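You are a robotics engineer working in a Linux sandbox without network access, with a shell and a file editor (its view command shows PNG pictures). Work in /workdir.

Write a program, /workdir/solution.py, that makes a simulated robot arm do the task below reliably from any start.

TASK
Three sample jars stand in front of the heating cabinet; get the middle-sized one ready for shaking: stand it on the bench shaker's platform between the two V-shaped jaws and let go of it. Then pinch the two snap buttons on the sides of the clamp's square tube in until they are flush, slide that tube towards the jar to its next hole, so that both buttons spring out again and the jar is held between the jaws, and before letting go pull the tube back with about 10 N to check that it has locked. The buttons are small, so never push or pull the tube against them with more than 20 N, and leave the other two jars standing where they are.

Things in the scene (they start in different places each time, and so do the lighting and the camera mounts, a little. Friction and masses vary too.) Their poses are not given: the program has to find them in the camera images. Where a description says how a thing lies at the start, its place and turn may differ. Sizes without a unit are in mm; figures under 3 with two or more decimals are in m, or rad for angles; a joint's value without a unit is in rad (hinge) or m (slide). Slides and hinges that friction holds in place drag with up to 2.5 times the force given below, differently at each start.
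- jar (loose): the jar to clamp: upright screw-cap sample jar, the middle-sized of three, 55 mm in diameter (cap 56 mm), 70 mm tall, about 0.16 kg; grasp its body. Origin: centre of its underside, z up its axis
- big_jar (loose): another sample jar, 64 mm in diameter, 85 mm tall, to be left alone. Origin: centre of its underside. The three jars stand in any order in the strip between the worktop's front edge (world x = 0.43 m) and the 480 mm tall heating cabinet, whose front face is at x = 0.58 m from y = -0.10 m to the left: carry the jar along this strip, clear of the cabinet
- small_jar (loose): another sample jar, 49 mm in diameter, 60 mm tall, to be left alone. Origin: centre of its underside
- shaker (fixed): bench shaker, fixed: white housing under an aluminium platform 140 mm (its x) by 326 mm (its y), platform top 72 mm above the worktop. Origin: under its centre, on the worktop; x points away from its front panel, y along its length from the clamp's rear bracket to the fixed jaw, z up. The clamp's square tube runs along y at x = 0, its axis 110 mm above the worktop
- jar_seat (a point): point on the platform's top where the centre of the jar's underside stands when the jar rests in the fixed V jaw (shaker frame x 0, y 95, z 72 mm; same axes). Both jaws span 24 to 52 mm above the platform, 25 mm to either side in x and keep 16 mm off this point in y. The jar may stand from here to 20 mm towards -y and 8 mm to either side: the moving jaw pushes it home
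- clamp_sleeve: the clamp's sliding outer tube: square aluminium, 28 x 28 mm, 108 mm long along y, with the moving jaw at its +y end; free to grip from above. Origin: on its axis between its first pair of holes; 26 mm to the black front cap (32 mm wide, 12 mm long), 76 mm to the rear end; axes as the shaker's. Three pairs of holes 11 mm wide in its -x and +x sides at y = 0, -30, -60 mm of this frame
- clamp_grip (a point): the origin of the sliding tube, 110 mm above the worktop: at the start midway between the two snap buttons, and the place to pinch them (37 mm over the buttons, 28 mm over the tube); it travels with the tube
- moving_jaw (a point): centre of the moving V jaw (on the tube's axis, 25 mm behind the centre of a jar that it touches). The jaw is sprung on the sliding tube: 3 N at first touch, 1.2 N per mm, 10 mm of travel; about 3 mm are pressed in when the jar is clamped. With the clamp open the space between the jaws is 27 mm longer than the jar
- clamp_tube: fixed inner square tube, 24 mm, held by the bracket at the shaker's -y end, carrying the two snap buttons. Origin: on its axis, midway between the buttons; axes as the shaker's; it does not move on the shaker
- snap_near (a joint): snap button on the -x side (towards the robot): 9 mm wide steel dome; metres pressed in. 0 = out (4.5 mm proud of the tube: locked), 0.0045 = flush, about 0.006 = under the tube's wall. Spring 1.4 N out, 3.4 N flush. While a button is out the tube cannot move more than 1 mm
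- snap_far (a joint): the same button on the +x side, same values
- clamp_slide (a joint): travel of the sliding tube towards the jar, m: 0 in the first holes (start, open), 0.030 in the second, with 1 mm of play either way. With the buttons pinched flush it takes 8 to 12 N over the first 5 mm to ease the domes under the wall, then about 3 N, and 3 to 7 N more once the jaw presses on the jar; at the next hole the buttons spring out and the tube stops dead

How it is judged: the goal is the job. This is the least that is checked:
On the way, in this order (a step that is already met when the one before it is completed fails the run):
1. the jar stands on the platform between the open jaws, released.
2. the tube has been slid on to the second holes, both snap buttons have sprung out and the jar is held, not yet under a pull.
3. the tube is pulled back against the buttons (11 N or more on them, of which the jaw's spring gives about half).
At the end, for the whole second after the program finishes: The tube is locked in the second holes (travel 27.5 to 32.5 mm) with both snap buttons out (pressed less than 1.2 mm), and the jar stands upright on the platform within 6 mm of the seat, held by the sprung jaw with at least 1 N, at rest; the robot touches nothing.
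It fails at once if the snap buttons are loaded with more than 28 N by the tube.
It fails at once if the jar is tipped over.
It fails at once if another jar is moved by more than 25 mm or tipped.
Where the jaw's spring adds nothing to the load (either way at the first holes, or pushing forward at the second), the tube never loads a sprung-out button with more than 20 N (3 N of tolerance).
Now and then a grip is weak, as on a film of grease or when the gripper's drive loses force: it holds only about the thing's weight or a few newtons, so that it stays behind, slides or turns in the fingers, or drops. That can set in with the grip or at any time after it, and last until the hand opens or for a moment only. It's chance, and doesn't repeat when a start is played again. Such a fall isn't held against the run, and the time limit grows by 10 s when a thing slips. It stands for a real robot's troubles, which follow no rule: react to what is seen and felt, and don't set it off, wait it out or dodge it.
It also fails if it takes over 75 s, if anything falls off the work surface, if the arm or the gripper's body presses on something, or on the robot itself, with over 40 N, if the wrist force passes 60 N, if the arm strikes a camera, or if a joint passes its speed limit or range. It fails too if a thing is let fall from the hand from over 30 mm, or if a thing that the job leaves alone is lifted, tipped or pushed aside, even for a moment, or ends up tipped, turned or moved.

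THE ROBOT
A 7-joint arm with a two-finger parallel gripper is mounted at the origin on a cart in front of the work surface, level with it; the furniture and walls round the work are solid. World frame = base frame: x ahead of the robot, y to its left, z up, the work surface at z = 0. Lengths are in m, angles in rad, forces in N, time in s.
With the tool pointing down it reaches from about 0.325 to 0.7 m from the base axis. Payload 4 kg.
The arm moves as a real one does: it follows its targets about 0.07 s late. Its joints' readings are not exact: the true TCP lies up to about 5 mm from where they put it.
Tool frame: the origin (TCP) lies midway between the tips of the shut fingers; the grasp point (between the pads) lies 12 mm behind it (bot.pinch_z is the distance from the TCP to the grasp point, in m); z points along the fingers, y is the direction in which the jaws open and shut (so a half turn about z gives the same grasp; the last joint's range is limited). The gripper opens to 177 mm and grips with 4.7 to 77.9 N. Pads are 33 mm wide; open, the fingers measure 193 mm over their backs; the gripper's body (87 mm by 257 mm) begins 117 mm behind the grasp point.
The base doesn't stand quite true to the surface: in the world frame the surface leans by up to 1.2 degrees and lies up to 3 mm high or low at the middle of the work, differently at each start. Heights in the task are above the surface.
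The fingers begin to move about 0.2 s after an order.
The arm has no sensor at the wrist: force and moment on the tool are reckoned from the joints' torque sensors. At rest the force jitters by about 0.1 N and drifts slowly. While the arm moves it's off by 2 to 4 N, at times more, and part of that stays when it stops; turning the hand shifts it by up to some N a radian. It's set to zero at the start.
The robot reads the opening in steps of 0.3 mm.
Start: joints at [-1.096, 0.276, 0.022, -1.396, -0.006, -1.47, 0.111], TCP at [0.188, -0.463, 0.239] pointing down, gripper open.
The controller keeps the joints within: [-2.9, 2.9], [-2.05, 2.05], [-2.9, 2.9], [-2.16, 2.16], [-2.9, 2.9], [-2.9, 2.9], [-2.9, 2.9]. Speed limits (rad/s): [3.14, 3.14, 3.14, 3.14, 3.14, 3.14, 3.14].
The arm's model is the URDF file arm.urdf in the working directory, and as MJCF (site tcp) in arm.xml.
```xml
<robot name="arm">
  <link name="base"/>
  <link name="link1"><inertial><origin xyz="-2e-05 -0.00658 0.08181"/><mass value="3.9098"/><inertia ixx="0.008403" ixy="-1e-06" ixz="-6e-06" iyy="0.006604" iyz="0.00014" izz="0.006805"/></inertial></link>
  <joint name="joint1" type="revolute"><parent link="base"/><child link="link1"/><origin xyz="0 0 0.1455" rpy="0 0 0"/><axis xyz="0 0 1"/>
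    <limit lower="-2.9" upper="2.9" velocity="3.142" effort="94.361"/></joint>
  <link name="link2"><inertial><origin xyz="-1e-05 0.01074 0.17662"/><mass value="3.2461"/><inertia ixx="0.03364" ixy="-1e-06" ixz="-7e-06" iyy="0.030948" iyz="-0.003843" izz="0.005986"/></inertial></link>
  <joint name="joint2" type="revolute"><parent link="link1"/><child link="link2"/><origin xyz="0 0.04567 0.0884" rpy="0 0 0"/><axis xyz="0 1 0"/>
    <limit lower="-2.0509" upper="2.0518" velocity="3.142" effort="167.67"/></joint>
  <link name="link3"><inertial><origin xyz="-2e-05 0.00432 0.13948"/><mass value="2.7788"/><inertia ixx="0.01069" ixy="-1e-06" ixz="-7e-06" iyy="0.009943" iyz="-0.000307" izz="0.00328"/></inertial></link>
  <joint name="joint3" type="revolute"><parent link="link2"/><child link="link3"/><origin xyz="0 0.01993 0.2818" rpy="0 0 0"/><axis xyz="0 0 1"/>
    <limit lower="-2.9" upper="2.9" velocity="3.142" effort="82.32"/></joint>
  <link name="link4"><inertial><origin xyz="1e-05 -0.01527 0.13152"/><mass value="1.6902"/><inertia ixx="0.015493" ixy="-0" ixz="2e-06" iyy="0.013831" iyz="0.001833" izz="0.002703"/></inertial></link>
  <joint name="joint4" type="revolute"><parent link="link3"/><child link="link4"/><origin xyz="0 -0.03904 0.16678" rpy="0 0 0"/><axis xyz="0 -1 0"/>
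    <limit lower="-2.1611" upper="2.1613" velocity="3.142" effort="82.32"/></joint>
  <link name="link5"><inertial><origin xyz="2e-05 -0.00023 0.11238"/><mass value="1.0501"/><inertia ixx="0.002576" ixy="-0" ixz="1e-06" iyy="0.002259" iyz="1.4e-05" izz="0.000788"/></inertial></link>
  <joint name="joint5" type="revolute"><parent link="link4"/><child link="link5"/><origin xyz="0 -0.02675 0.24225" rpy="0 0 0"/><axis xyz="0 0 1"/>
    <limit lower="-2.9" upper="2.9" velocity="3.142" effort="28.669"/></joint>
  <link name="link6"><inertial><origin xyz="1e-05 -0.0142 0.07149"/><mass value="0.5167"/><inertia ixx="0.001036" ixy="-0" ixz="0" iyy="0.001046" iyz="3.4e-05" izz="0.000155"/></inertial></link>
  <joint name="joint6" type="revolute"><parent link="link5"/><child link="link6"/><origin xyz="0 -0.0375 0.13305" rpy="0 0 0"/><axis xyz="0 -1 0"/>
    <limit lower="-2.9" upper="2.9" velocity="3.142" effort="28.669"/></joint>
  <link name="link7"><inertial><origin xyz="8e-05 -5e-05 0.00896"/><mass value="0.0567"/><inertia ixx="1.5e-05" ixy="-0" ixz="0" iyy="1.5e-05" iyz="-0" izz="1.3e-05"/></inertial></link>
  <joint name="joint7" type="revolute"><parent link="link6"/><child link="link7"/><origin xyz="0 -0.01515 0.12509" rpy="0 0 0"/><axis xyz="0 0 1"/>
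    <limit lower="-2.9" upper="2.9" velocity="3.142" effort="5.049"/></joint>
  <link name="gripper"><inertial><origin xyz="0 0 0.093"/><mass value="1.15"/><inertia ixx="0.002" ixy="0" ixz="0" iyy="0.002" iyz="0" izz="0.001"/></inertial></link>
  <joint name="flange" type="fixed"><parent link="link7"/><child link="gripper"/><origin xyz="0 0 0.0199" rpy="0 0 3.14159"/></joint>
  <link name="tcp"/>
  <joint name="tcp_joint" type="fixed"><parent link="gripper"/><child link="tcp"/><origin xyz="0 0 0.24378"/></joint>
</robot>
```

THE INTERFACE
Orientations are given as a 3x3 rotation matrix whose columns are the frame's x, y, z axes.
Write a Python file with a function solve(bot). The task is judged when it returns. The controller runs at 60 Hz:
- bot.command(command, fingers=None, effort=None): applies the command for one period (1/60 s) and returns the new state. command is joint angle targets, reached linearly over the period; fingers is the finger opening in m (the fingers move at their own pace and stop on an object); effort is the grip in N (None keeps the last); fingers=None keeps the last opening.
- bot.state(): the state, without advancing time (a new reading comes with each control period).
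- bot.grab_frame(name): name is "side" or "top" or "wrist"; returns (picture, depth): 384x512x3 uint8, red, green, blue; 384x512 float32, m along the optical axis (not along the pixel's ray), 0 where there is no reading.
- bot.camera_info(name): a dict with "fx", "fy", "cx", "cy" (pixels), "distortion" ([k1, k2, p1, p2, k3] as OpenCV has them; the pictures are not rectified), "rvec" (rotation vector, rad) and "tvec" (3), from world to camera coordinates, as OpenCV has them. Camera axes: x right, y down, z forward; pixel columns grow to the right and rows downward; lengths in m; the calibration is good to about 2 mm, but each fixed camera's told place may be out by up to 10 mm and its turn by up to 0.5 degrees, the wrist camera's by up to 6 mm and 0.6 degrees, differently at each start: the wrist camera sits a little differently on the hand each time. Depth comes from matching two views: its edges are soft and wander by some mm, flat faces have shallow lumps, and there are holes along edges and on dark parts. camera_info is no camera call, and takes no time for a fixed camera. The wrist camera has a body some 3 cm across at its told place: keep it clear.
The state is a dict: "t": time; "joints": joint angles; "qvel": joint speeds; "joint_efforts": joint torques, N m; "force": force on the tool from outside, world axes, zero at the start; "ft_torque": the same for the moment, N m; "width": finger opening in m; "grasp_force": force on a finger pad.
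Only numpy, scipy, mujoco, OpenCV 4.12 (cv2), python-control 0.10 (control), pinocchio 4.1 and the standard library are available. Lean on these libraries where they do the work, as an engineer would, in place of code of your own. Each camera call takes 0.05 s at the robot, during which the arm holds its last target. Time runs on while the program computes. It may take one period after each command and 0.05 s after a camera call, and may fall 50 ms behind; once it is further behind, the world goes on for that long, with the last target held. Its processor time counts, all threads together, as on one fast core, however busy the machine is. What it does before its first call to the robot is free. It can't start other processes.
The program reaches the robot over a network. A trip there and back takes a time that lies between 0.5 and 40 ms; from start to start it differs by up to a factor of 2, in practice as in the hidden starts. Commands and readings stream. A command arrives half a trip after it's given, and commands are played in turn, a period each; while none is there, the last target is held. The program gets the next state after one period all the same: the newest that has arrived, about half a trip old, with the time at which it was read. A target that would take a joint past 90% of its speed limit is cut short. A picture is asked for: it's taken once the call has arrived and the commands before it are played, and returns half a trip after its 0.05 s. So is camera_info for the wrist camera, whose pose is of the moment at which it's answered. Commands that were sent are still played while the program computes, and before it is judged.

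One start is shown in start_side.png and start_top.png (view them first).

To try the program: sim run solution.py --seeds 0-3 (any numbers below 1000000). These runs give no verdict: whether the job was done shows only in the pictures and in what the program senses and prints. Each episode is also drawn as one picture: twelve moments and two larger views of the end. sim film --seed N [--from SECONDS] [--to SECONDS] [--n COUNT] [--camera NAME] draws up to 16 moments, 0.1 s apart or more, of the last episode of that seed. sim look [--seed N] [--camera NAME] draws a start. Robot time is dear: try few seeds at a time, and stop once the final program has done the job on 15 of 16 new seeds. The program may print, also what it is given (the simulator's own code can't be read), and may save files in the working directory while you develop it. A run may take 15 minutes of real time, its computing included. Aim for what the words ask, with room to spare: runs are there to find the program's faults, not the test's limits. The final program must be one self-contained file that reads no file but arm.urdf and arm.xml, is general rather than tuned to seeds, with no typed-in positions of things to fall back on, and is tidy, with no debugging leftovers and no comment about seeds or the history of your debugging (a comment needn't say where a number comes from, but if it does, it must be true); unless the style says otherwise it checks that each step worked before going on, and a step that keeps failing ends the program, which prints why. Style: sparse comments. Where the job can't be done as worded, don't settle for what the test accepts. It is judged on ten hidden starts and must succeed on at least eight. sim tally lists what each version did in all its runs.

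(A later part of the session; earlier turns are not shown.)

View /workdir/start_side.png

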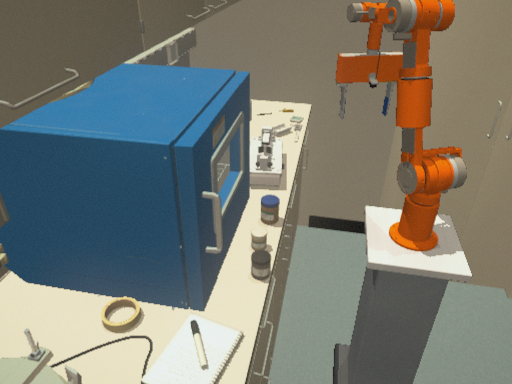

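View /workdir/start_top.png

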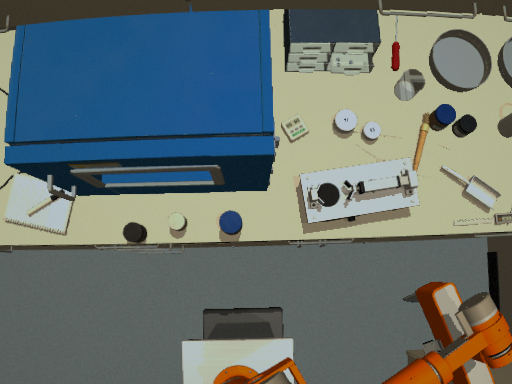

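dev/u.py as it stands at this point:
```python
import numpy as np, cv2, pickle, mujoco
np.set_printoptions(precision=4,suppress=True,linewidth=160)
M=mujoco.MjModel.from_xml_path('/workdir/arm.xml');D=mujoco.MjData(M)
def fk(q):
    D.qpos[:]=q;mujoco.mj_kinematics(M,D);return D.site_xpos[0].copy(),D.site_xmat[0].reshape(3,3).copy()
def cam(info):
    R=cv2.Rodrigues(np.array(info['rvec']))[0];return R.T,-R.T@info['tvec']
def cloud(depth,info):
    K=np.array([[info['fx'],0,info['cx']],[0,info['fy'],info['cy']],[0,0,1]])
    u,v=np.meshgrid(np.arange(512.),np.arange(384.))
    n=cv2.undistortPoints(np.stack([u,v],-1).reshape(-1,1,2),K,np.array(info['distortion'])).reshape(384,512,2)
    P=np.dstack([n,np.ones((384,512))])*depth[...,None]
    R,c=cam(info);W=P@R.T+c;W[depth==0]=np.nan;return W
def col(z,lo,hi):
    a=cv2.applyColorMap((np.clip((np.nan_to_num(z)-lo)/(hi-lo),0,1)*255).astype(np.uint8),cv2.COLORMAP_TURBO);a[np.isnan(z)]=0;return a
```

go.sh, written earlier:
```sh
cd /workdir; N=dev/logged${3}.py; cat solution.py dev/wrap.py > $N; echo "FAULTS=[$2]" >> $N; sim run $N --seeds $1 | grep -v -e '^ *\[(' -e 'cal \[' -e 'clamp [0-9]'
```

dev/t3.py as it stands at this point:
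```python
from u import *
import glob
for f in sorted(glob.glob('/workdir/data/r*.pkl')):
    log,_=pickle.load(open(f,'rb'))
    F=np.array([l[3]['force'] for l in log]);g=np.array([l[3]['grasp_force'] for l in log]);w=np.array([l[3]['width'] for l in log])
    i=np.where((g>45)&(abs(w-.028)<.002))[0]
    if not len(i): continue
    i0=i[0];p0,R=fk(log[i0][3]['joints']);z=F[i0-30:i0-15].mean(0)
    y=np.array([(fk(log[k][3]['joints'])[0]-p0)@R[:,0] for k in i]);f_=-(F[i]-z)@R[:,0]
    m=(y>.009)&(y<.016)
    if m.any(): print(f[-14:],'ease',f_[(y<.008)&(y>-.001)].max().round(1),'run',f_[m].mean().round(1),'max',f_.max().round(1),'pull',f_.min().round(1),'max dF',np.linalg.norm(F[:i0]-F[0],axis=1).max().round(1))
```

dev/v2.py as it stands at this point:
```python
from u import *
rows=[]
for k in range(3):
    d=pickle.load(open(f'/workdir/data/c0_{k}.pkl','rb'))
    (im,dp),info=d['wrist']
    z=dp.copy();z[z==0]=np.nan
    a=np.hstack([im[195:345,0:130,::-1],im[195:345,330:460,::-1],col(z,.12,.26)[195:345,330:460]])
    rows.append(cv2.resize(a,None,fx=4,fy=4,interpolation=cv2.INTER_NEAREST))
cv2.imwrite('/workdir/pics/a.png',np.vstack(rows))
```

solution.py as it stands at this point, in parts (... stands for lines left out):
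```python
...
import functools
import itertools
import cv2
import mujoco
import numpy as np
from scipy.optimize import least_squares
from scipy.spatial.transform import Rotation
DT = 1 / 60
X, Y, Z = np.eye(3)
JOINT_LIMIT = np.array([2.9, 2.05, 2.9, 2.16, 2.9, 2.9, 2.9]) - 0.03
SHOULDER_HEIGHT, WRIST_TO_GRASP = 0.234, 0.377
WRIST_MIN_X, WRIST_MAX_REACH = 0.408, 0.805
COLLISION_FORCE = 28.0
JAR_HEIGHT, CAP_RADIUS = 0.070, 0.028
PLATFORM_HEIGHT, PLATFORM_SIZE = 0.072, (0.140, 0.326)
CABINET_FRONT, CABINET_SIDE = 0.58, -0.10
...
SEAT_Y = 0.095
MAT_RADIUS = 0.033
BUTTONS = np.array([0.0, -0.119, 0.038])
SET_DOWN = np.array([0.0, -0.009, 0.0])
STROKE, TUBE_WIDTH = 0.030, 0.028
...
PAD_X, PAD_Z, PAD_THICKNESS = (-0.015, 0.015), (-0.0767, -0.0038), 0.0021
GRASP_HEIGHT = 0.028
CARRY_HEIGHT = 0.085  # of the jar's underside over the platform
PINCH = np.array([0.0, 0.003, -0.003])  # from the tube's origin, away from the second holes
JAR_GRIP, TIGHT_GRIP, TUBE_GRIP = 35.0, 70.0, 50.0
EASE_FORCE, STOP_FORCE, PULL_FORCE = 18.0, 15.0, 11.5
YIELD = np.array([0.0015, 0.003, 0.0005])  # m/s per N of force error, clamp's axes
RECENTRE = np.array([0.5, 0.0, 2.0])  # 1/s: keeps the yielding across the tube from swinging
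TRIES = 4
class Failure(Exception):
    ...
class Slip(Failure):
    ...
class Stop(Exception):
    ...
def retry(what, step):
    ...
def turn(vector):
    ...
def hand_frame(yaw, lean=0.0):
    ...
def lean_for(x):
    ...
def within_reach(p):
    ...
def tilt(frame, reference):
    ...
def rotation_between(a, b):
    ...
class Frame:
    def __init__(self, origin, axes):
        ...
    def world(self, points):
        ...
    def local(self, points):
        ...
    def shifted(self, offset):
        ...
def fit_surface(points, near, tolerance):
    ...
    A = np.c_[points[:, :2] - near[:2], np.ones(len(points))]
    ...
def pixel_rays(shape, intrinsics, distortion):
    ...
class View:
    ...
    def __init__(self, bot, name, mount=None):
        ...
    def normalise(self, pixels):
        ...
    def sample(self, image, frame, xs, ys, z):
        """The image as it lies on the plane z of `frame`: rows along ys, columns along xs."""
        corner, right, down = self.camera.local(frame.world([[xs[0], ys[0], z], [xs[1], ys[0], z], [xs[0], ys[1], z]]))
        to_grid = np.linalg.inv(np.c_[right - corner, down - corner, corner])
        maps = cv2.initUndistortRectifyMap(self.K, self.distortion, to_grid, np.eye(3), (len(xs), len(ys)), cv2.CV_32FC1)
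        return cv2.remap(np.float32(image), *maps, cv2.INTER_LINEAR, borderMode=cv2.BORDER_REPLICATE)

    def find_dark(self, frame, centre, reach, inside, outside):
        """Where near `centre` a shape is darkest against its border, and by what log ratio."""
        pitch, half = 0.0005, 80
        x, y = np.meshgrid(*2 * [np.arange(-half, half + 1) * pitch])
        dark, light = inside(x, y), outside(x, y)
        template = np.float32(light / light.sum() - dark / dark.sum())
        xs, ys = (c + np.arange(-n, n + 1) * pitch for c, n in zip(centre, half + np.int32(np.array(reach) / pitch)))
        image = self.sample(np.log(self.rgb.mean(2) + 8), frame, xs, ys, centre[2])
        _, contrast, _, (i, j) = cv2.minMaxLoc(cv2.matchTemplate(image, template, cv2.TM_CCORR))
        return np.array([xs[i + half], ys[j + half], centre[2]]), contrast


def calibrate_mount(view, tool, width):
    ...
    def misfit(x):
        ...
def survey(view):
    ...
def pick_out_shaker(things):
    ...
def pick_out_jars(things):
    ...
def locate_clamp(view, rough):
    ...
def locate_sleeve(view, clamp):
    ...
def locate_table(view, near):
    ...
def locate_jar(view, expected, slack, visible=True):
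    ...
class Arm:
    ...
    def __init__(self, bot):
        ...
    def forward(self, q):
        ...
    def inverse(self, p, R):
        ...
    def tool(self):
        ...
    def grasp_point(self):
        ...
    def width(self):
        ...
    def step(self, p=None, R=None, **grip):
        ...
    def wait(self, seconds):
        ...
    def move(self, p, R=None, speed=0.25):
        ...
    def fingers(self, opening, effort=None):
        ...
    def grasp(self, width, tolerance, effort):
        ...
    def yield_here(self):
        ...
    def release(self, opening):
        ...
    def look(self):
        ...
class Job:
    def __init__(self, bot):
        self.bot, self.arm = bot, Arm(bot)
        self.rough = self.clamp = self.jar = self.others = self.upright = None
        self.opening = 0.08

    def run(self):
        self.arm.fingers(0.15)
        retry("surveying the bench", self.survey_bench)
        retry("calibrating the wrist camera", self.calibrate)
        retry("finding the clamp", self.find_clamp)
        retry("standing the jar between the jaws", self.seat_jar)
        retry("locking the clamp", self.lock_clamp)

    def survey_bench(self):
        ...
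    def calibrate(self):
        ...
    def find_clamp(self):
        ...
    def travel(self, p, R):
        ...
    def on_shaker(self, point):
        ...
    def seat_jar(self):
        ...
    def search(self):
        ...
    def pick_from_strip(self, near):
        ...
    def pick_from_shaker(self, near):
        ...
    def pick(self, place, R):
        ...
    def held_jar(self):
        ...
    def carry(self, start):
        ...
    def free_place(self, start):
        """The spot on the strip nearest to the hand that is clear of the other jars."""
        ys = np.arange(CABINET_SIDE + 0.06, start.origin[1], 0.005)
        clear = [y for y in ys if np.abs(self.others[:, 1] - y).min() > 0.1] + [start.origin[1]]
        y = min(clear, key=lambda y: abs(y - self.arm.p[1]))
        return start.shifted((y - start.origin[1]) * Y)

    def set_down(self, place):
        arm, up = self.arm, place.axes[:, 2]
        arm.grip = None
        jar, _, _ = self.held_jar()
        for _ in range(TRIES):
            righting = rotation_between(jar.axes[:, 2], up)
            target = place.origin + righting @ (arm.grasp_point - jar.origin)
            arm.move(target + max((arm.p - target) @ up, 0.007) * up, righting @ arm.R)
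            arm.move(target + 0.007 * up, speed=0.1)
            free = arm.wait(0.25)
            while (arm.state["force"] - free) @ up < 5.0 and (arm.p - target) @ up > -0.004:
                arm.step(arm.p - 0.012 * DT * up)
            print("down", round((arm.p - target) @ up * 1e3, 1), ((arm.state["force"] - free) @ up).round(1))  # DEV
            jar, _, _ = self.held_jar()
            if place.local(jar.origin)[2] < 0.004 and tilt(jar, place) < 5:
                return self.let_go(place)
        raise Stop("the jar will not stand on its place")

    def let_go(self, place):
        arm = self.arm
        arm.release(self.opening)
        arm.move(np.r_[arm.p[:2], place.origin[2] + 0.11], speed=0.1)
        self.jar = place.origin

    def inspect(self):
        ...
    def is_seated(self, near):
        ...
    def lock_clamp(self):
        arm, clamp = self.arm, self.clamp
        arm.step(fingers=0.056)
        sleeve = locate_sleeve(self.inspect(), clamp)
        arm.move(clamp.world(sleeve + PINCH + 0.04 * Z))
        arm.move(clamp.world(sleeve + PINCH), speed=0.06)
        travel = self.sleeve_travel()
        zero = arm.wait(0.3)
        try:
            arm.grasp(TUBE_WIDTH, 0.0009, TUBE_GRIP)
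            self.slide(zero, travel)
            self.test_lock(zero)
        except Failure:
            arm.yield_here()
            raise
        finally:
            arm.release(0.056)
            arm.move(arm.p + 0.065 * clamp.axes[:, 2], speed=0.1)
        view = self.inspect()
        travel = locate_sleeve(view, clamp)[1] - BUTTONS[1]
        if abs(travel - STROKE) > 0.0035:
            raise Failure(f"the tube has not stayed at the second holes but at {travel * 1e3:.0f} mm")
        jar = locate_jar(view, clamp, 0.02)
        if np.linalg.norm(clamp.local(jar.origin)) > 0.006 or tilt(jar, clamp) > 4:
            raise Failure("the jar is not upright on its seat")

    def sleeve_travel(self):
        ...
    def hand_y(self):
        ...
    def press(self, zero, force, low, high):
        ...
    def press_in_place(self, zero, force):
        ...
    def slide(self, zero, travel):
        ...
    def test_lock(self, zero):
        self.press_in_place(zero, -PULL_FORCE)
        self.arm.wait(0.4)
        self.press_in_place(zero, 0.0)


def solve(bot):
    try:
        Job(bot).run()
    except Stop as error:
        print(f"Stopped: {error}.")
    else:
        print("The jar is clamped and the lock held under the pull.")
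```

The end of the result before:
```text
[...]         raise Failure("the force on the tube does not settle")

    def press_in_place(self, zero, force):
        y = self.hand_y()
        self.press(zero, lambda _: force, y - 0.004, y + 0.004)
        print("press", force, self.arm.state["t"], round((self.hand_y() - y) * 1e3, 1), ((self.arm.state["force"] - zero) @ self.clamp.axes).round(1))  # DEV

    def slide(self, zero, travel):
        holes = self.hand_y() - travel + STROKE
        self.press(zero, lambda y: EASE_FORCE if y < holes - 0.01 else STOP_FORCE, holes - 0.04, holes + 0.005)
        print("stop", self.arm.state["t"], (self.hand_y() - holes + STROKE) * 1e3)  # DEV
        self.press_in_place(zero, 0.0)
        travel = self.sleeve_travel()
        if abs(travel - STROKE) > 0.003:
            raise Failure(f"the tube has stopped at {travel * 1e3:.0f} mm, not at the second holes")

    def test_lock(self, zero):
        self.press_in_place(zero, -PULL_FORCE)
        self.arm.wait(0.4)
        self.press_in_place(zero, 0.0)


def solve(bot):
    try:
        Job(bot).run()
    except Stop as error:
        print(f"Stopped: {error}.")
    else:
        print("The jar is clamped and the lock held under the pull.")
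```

```bash
cd /workdir/dev; cat > t4.py <<'E'
from u import *
import glob
import matplotlib; matplotlib.use('Agg'); import matplotlib.pyplot as plt
fs=[f for f in sorted(glob.glob('/workdir/data/r*.pkl')) if f.split('/')[-1].split('_')[0] in ('r1','r2','r3','r5','r7','r9','r13','r14','r10')]
fig,ax=plt.subplots(3,3,figsize=(18,13))
for a,f in zip(ax.ravel(),fs):
    log,_=pickle.load(open(f,'rb'))
    F=np.array([l[3]['force'] for l in log]);g=np.array([l[3]['grasp_force'] for l in log]);w=np.array([l[3]['width'] for l in log])
    i=np.where((g>45)&(abs(w-.028)<.002))[0]
    i0=i[0];p0,R=fk(log[i0][3]['joints']);z=F[i0-30:i0-15].mean(0)
    y=np.array([(fk(log[k][3]['joints'])[0]-p0)@R[:,0] for k in i]);f_=-(F[i]-z)@R[:,0]
    a.plot(y*1e3,f_,'.-',ms=3);a.grid(True);a.set_title(f[-14:])
plt.tight_layout();plt.savefig('/workdir/pics/a.png',dpi=85)
E
python t4.py
```

View /workdir/pics/a.png

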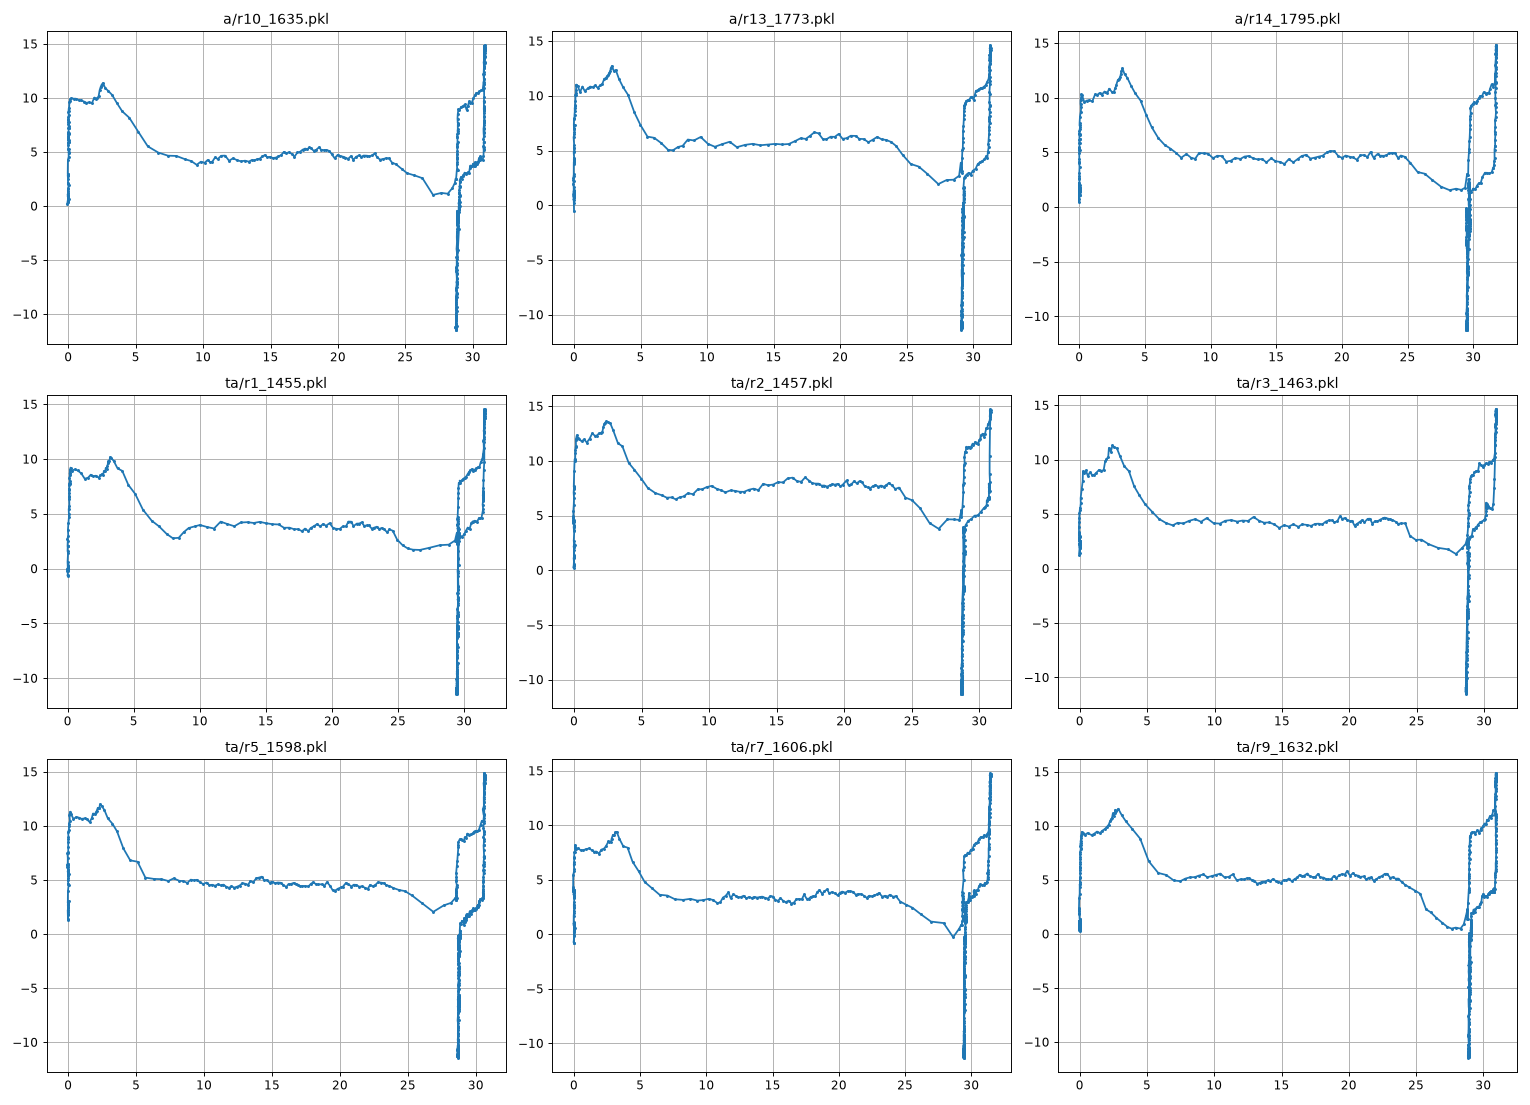

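```bash
cd /workdir; python - <<'E'
s=open('solution.py').read()
def rep(a,b):
    global s
    assert s.count(a)==1,(a,s.count(a))
    s=s.replace(a,b)
def between(a,b,new):
    global s
    i=s.index(a);j=s.index(b,i);s=s[:i]+new+s[j:]
between("    def set_down(self","    def let_go",'''    def hold_over(self, place, jar):
        """Holds the jar upright over the place; returns the grasp point at which it would stand there."""
        arm, up = self.arm, place.axes[:, 2]
        righting = rotation_between(jar.axes[:, 2], up)
        target = place.origin + righting @ (arm.grasp_point - jar.origin)
        arm.move(target + max((arm.p - target) @ up, 0.007) * up, righting @ arm.R)
        return target

    def set_down(self, place):
        arm, up = self.arm, place.axes[:, 2]
        arm.grip = None
        jar, _, _ = self.held_jar()
        if place.local(jar.origin)[2] > 0.04:
            arm.move(self.hold_over(place, jar) + 0.03 * up, speed=0.1)
            jar, _, _ = self.held_jar()
        for _ in range(TRIES):
            target = self.hold_over(place, jar)
            free = arm.wait(0.2)
            while (arm.state["force"] - free) @ up < 5.0 and (height := (arm.p - target) @ up) > -0.004:
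                arm.step(arm.p - np.clip(2.5 * height, 0.012, 0.035) * DT * up)
            print("down", round((arm.p - target) @ up * 1e3, 1), ((arm.state["force"] - free) @ up).round(1))  # DEV
            jar, _, _ = self.held_jar()
            if place.local(jar.origin)[2] < 0.004 and tilt(jar, place) < 5:
                return self.let_go(place)
        raise Stop("the jar will not stand on its place")

''')
rep('''        corner, right, down = self.camera.local(frame.world([[xs[0], ys[0], z], [xs[1], ys[0], z], [xs[0], ys[1], z]]))
''','''        cell = frame.world([[xs[0], ys[0], z], [xs[1], ys[0], z], [xs[0], ys[1], z]])
        corner, right, down = self.camera.local(cell)
''')
rep('''        maps = cv2.initUndistortRectifyMap(self.K, self.distortion, to_grid, np.eye(3), (len(xs), len(ys)), cv2.CV_32FC1)
''','''        size = len(xs), len(ys)
        maps = cv2.initUndistortRectifyMap(self.K, self.distortion, to_grid, np.eye(3), size, cv2.CV_32FC1)
''')
rep('''        xs, ys = (c + np.arange(-n, n + 1) * pitch for c, n in zip(centre, half + np.int32(np.array(reach) / pitch)))
''','''        spans = half + np.int32(np.array(reach) / pitch)
        xs, ys = (c + np.arange(-n, n + 1) * pitch for c, n in zip(centre, spans))
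''')
rep('''        retry("locking the clamp", self.lock_clamp)
''','''        return retry("locking the clamp", self.lock_clamp)
''')
rep("            self.test_lock(zero)\n","            pull = self.test_lock(zero)\n")
rep('''        if np.linalg.norm(clamp.local(jar.origin)) > 0.006 or tilt(jar, clamp) > 4:
            raise Failure("the jar is not upright on its seat")
''','''        off_seat = np.linalg.norm(clamp.local(jar.origin))
        if off_seat > 0.006 or tilt(jar, clamp) > 4:
            raise Failure("the jar is not upright on its seat")
        return travel, pull, off_seat
''')
rep('''        self.arm.wait(0.4)
        self.press_in_place(zero, 0.0)
''','''        pull = (self.arm.wait(0.4) - zero) @ self.clamp.axes[:, 1]
        self.press_in_place(zero, 0.0)
        return pull
''')
rep("        Job(bot).run()\n","        travel, pull, off_seat = Job(bot).run()\n")
rep('''        print("The jar is clamped and the lock held under the pull.")''','''        print(f"Clamped: the tube is locked at {travel * 1e3:.1f} mm and held a pull of {pull:.1f} N; "
              f"the jar is {off_seat * 1e3:.1f} mm from its seat.")''')
rep('''        self.rough = self.clamp = self.jar = self.others = self.upright = None
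''','''        self.rough = self.clamp = self.others = None
        self.jar = None  # where it stands, if known
        self.upright = None  # its axes in the tool frame, as grasped
''')
open('solution.py','w').write(s)
E
sh dev/go.sh 21 "('jar',1,2.3,2.35,0.059,0.6),('tube',1,1.6,20,'weak',0)"
```

```text
seed 21: ran (42.59 s, 0.16 s of it while the program computed)
  peaks (forces smoothed over 0.04 s; joint_speed as a share of its limit): {'wrist_N': 14.35, 'joint_speed': 0.53}
  printed:
    jar [-13.9  -4.6  70.7] 27.5 2569 0.1
    jar [-0.2  0.5 71.6] 28.0 7612 0.0
    jar [ 0.2  0.8 71.3] 28.0 7443 0.1
    jar [-0.2  0.7 68.3] 27.8 7086 0.3
    jar [-0.2  0.  68.2] 27.9 6305 0.4
    jar [-0.5  0.3 68.1] 27.9 6626 0.4
    down -0.9 6.1
    jar [-0.2  0.2 68.3] 28.0 6266 0.2
    jar [ 0.5  1.1 70.5] 27.8 4269 0.2
    sleeve [-1.  -0.5  0. ] 1.63
    sleeve [-1.5 -1.   0. ] 1.56
    gave way 26.9167 0.028288 4.0937392227351665
    locking the clamp: the grip gave way
    sleeve [-1.   0.5  0. ] 1.65
    sleeve [-1.5  0.5  0. ] 1.53
    stop 34.8083 30.7987339254651
    press 0.0 36.2417 -2.1 [-2.   0.1  3.6]
    sleeve [-0.5 28.5  0. ] 1.62
    press -11.5 37.35 -0.2 [-0.2 11.3  3.7]
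    press 0.0 39.3 0.1 [0.2 0.4 6.1]
    sleeve [ 0.  28.5  0. ] 1.86
    jar [-0.5  1.1 70.5] 28.1 4608 0.1
    Clamped: the tube is locked at 28.5 mm and held a pull of 11.4 N; the jar is 1.3 mm from its seat.
    log /workdir/data/r15_1878.pkl
seed 21 drawn, picture: /workdir/pics/film_37_21.png
1 run
```

```bash
cd /workdir; cp solution.py dev/solution_dev.py; sed -i '/# DEV$/d' solution.py; grep -n "print\|DEV" solution.py; awk 'length>120' solution.py; python -m pyflakes solution.py 2>&1 | head; sh dev/go.sh 17 "('jar',1,2.7,2.76,0.060,0.6),"; sim film --seed 17 --from 11 --to 24 --n 12
```

```text
59:            print(f"{what}: {error}")
712:        print(f"Stopped: {error}.")
714:        print(f"Clamped: the tube is locked at {travel * 1e3:.1f} mm and held a pull of {pull:.1f} N; "
seed 17: ran (50.29 s, 0.16 s of it while the program computed)
  peaks (forces smoothed over 0.04 s; joint_speed as a share of its limit): {'wrist_N': 16.43, 'joint_speed': 0.58}
  printed:
    standing the jar between the jaws: the jar has slipped 40 mm and 3 degrees
    Clamped: the tube is locked at 29.5 mm and held a pull of 11.2 N; the jar is 2.0 mm from its seat.
    log /workdir/data/r16_1920.pkl
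seed 17 drawn, picture: /workdir/pics/film_38_17.png
1 run
picture: /workdir/pics/part_0_17.png
```

View /workdir/pics/part_0_17.png

```bash
cd /workdir; sim run solution.py --seeds 100-107
```

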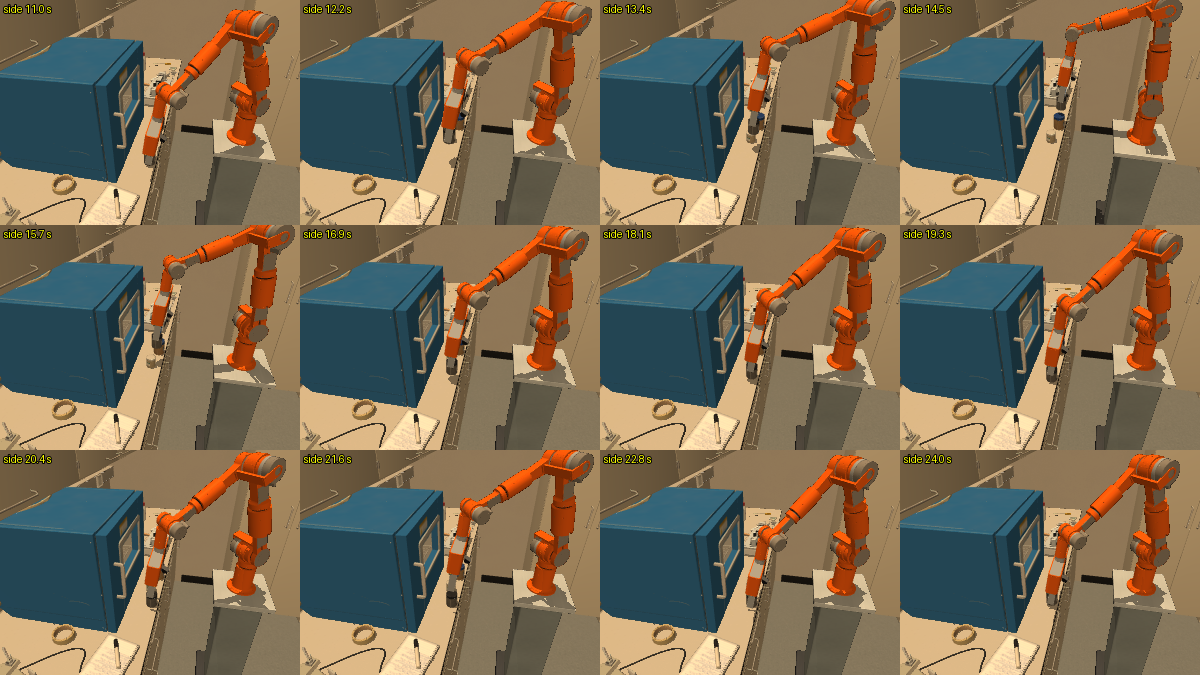

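```text
seed 100: ran (36.43 s, 0.11 s of it while the program computed)
  peaks (forces smoothed over 0.04 s; joint_speed as a share of its limit): {'wrist_N': 14.64, 'joint_speed': 0.56}
  printed:
    Clamped: the tube is locked at 29.5 mm and held a pull of 11.2 N; the jar is 1.2 mm from its seat.
seed 101: ran (37.48 s, 0.11 s of it while the program computed)
  peaks (forces smoothed over 0.04 s; joint_speed as a share of its limit): {'wrist_N': 13.13, 'joint_speed': 0.52}
  printed:
    Clamped: the tube is locked at 29.0 mm and held a pull of 10.9 N; the jar is 1.2 mm from its seat.
seed 102: ran (36.47 s, 0.12 s of it while the program computed)
  peaks (forces smoothed over 0.04 s; joint_speed as a share of its limit): {'wrist_N': 15.0, 'joint_speed': 0.54}
  printed:
    Clamped: the tube is locked at 29.0 mm and held a pull of 10.9 N; the jar is 0.9 mm from its seat.
seed 103: ran (35.54 s, 0.12 s of it while the program computed)
  peaks (forces smoothed over 0.04 s; joint_speed as a share of its limit): {'wrist_N': 16.22, 'joint_speed': 0.56}
  printed:
    Clamped: the tube is locked at 29.5 mm and held a pull of 10.9 N; the jar is 1.1 mm from its seat.
seed 104: ran (36.75 s, 0.05 s of it while the program computed)
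  peaks (forces smoothed over 0.04 s; joint_speed as a share of its limit): {'wrist_N': 13.51, 'joint_speed': 0.53}
  printed:
    Clamped: the tube is locked at 29.0 mm and held a pull of 11.1 N; the jar is 0.8 mm from its seat.
seed 105: ran (38.09 s, 0.05 s of it while the program computed)
  peaks (forces smoothed over 0.04 s; joint_speed as a share of its limit): {'wrist_N': 14.32, 'joint_speed': 0.53}
  printed:
    Clamped: the tube is locked at 29.0 mm and held a pull of 11.1 N; the jar is 1.5 mm from its seat.
seed 106: ran (37.17 s, 0.11 s of it while the program computed)
  peaks (forces smoothed over 0.04 s; joint_speed as a share of its limit): {'wrist_N': 16.64, 'joint_speed': 0.58}
  printed:
    Clamped: the tube is locked at 29.5 mm and held a pull of 11.0 N; the jar is 1.7 mm from its seat.
seed 107: ran (35.96 s, 0.07 s of it while the program computed)
  peaks (forces smoothed over 0.04 s; joint_speed as a share of its limit): {'wrist_N': 14.93, 'joint_speed': 0.56}
  printed:
    Clamped: the tube is locked at 29.5 mm and held a pull of 11.3 N; the jar is 1.3 mm from its seat.
seed 100 drawn, picture: /workdir/pics/film_46_100.png
seed 101 drawn, picture: /workdir/pics/film_46_101.png
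seed 102 drawn, picture: /workdir/pics/film_46_102.png
seed 103 drawn, picture: /workdir/pics/film_46_103.png
seed 104 drawn, picture: /workdir/pics/film_46_104.png
seed 105 drawn, picture: /workdir/pics/film_46_105.png
seed 106 drawn, picture: /workdir/pics/film_46_106.png
seed 107 drawn, picture: /workdir/pics/film_46_107.png
8 run
```

```bash
cd /workdir; sim run solution.py --seeds 108-115 | grep -v drawn; python - <<'E'
import cv2,glob,numpy as np
L=[];T=[]
for s in range(100,116):
    im=cv2.imread(glob.glob(f'/workdir/pics/film_*_{s}.png')[0]);a=im[675:1060,160:400].copy();cv2.putText(a,str(s),(4,20),0,.6,(0,0,255),2);L.append(a)
    T.append(im[850:960,720:1100])
cv2.imwrite('/workdir/pics/a.png',np.vstack([np.hstack(L[:8]),np.hstack(L[8:])]))
E
sim tally solution.py
```

View /workdir/pics/a.png

```text
seed 108: ran (34.88 s, 0.12 s of it while the program computed)
  peaks (forces smoothed over 0.04 s; joint_speed as a share of its limit): {'wrist_N': 16.61, 'joint_speed': 0.53}
  printed:
    Clamped: the tube is locked at 29.5 mm and held a pull of 11.1 N; the jar is 1.1 mm from its seat.
seed 109: ran (35.4 s, 0.07 s of it while the program computed)
  peaks (forces smoothed over 0.04 s; joint_speed as a share of its limit): {'wrist_N': 16.02, 'joint_speed': 0.55}
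  printed:
    Clamped: the tube is locked at 29.0 mm and held a pull of 11.2 N; the jar is 1.3 mm from its seat.
seed 110: ran (36.85 s, 0.11 s of it while the program computed)
  peaks (forces smoothed over 0.04 s; joint_speed as a share of its limit): {'wrist_N': 15.49, 'joint_speed': 0.55}
  printed:
    Clamped: the tube is locked at 30.0 mm and held a pull of 11.1 N; the jar is 1.4 mm from its seat.
seed 111: ran (38.67 s, 0.07 s of it while the program computed)
  peaks (forces smoothed over 0.04 s; joint_speed as a share of its limit): {'wrist_N': 14.3, 'joint_speed': 0.54}
  printed:
    Clamped: the tube is locked at 30.0 mm and held a pull of 11.2 N; the jar is 1.2 mm from its seat.
seed 112: ran (35.86 s, 0.05 s of it while the program computed)
  peaks (forces smoothed over 0.04 s; joint_speed as a share of its limit): {'wrist_N': 15.48, 'joint_speed': 0.54}
  printed:
    Clamped: the tube is locked at 29.0 mm and held a pull of 11.0 N; the jar is 0.6 mm from its seat.
seed 113: ran (38.71 s, 0.07 s of it while the program computed)
  peaks (forces smoothed over 0.04 s; joint_speed as a share of its limit): {'wrist_N': 15.3, 'joint_speed': 0.52}
  printed:
    Clamped: the tube is locked at 29.0 mm and held a pull of 11.2 N; the jar is 1.0 mm from its seat.
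seed 114: ran (36.25 s, 0.12 s of it while the program computed)
  peaks (forces smoothed over 0.04 s; joint_speed as a share of its limit): {'wrist_N': 14.94, 'joint_speed': 0.53}
  printed:
    Clamped: the tube is locked at 29.5 mm and held a pull of 11.1 N; the jar is 1.2 mm from its seat.
seed 115: ran (38.78 s, 0.12 s of it while the program computed)
  peaks (forces smoothed over 0.04 s; joint_speed as a share of its limit): {'wrist_N': 14.28, 'joint_speed': 0.51}
  printed:
    Clamped: the tube is locked at 29.0 mm and held a pull of 11.2 N; the jar is 1.5 mm from its seat.
8 run
versions 1-1: 3 runs
version 2, dev/cap1.py: 2 runs, on seeds 3-4; peak wrist force 3 N, highest fall 0 mm, largest shift of a thing to be left alone 0 mm
version 3, dev/logged.py: 1 runs, on seeds 5; peak wrist force 13 N, highest fall 0 mm, largest shift of a thing to be left alone 0 mm
version 4, dev/cap2.py: 16 runs, on seeds 10-25; peak wrist force 1 N, highest fall 0 mm, largest shift of a thing to be left alone 0 mm
version 5, dev/logged.py: 4 runs, on seeds 10-13; peak wrist force 15 N, highest fall 0 mm, largest shift of a thing to be left alone 0 mm
version 6, dev/logged.py: 6 runs, on seeds 12,14-18; peak wrist force 21 N, highest fall 0 mm, largest shift of a thing to be left alone 0 mm
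version 7, dev/logged.py: 1 runs, on seeds 16; peak wrist force 14 N, highest fall 4 mm, largest shift of a thing to be left alone 0 mm
version 8, dev/logged.py: 1 runs, on seeds 19; peak wrist force 14 N, highest fall 0 mm, largest shift of a thing to be left alone 0 mm
version 9, dev/logged.py: 1 runs, on seeds 19; peak wrist force 14 N, highest fall 5 mm, largest shift of a thing to be left alone 0 mm
version 10, dev/logged.py: 1 runs, on seeds 20; peak wrist force 15 N, highest fall 44 mm, largest shift of a thing to be left alone 0 mm
version 11, dev/logged.py: 1 runs, on seeds 21; peak wrist force 14 N, highest fall 0 mm, largest shift of a thing to be left alone 0 mm
version 12, dev/logged.py: 1 runs, on seeds 17; peak wrist force 16 N, highest fall 8 mm, largest shift of a thing to be left alone 0 mm
version 13, solution.py as it stands: 16 runs, on seeds 100-115; peak wrist force 17 N, highest fall 0 mm, largest shift of a thing to be left alone 0 mm
```

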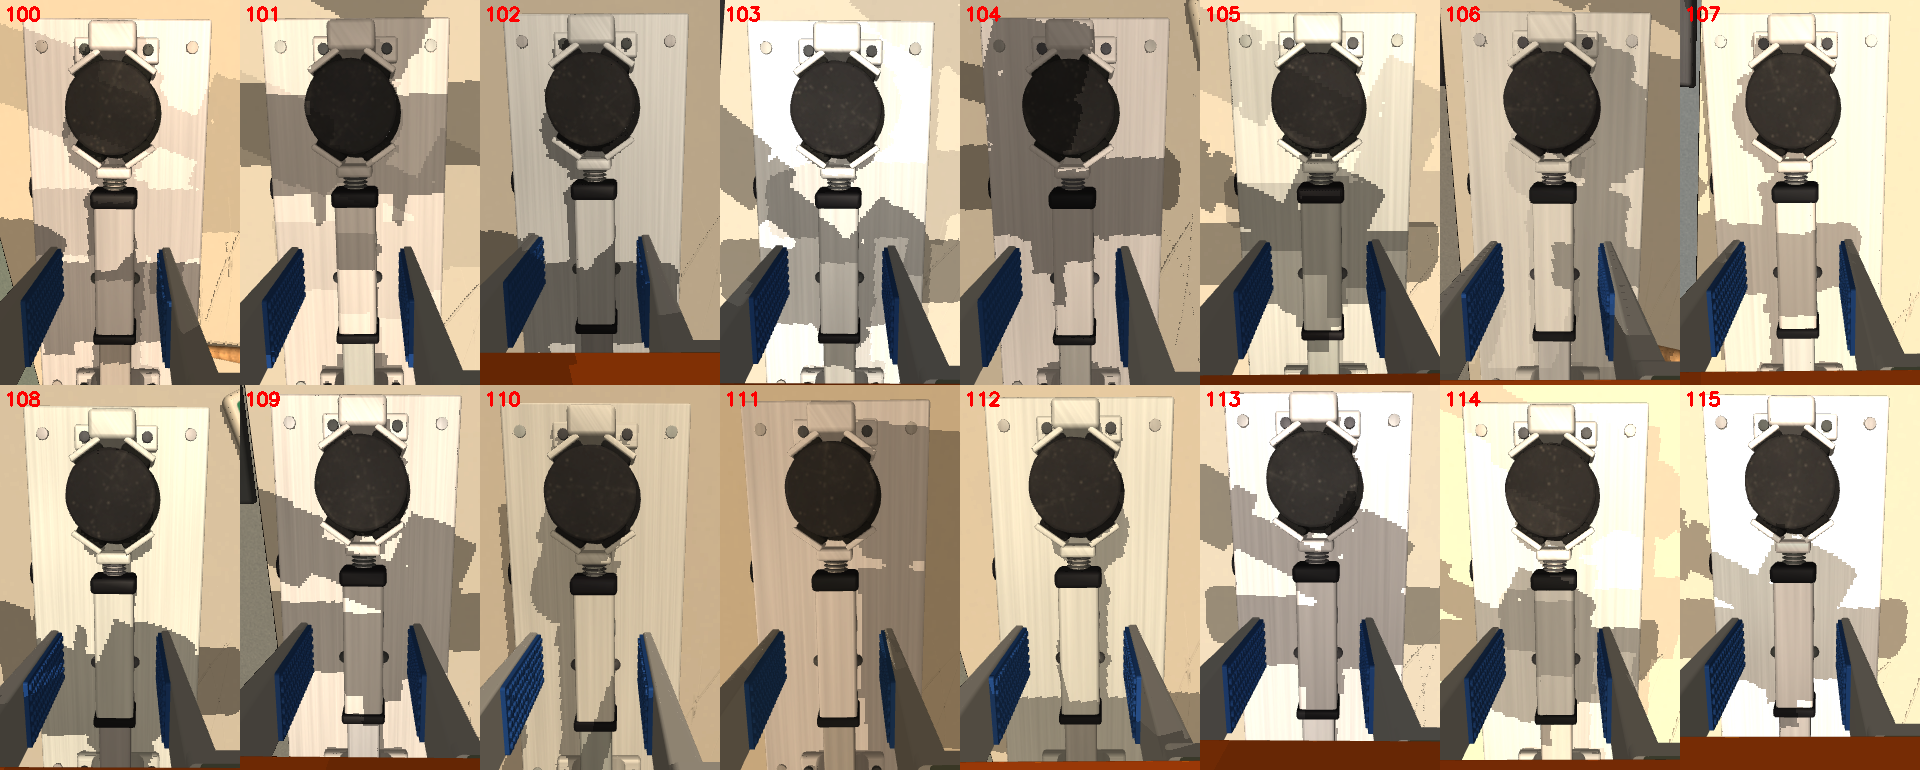

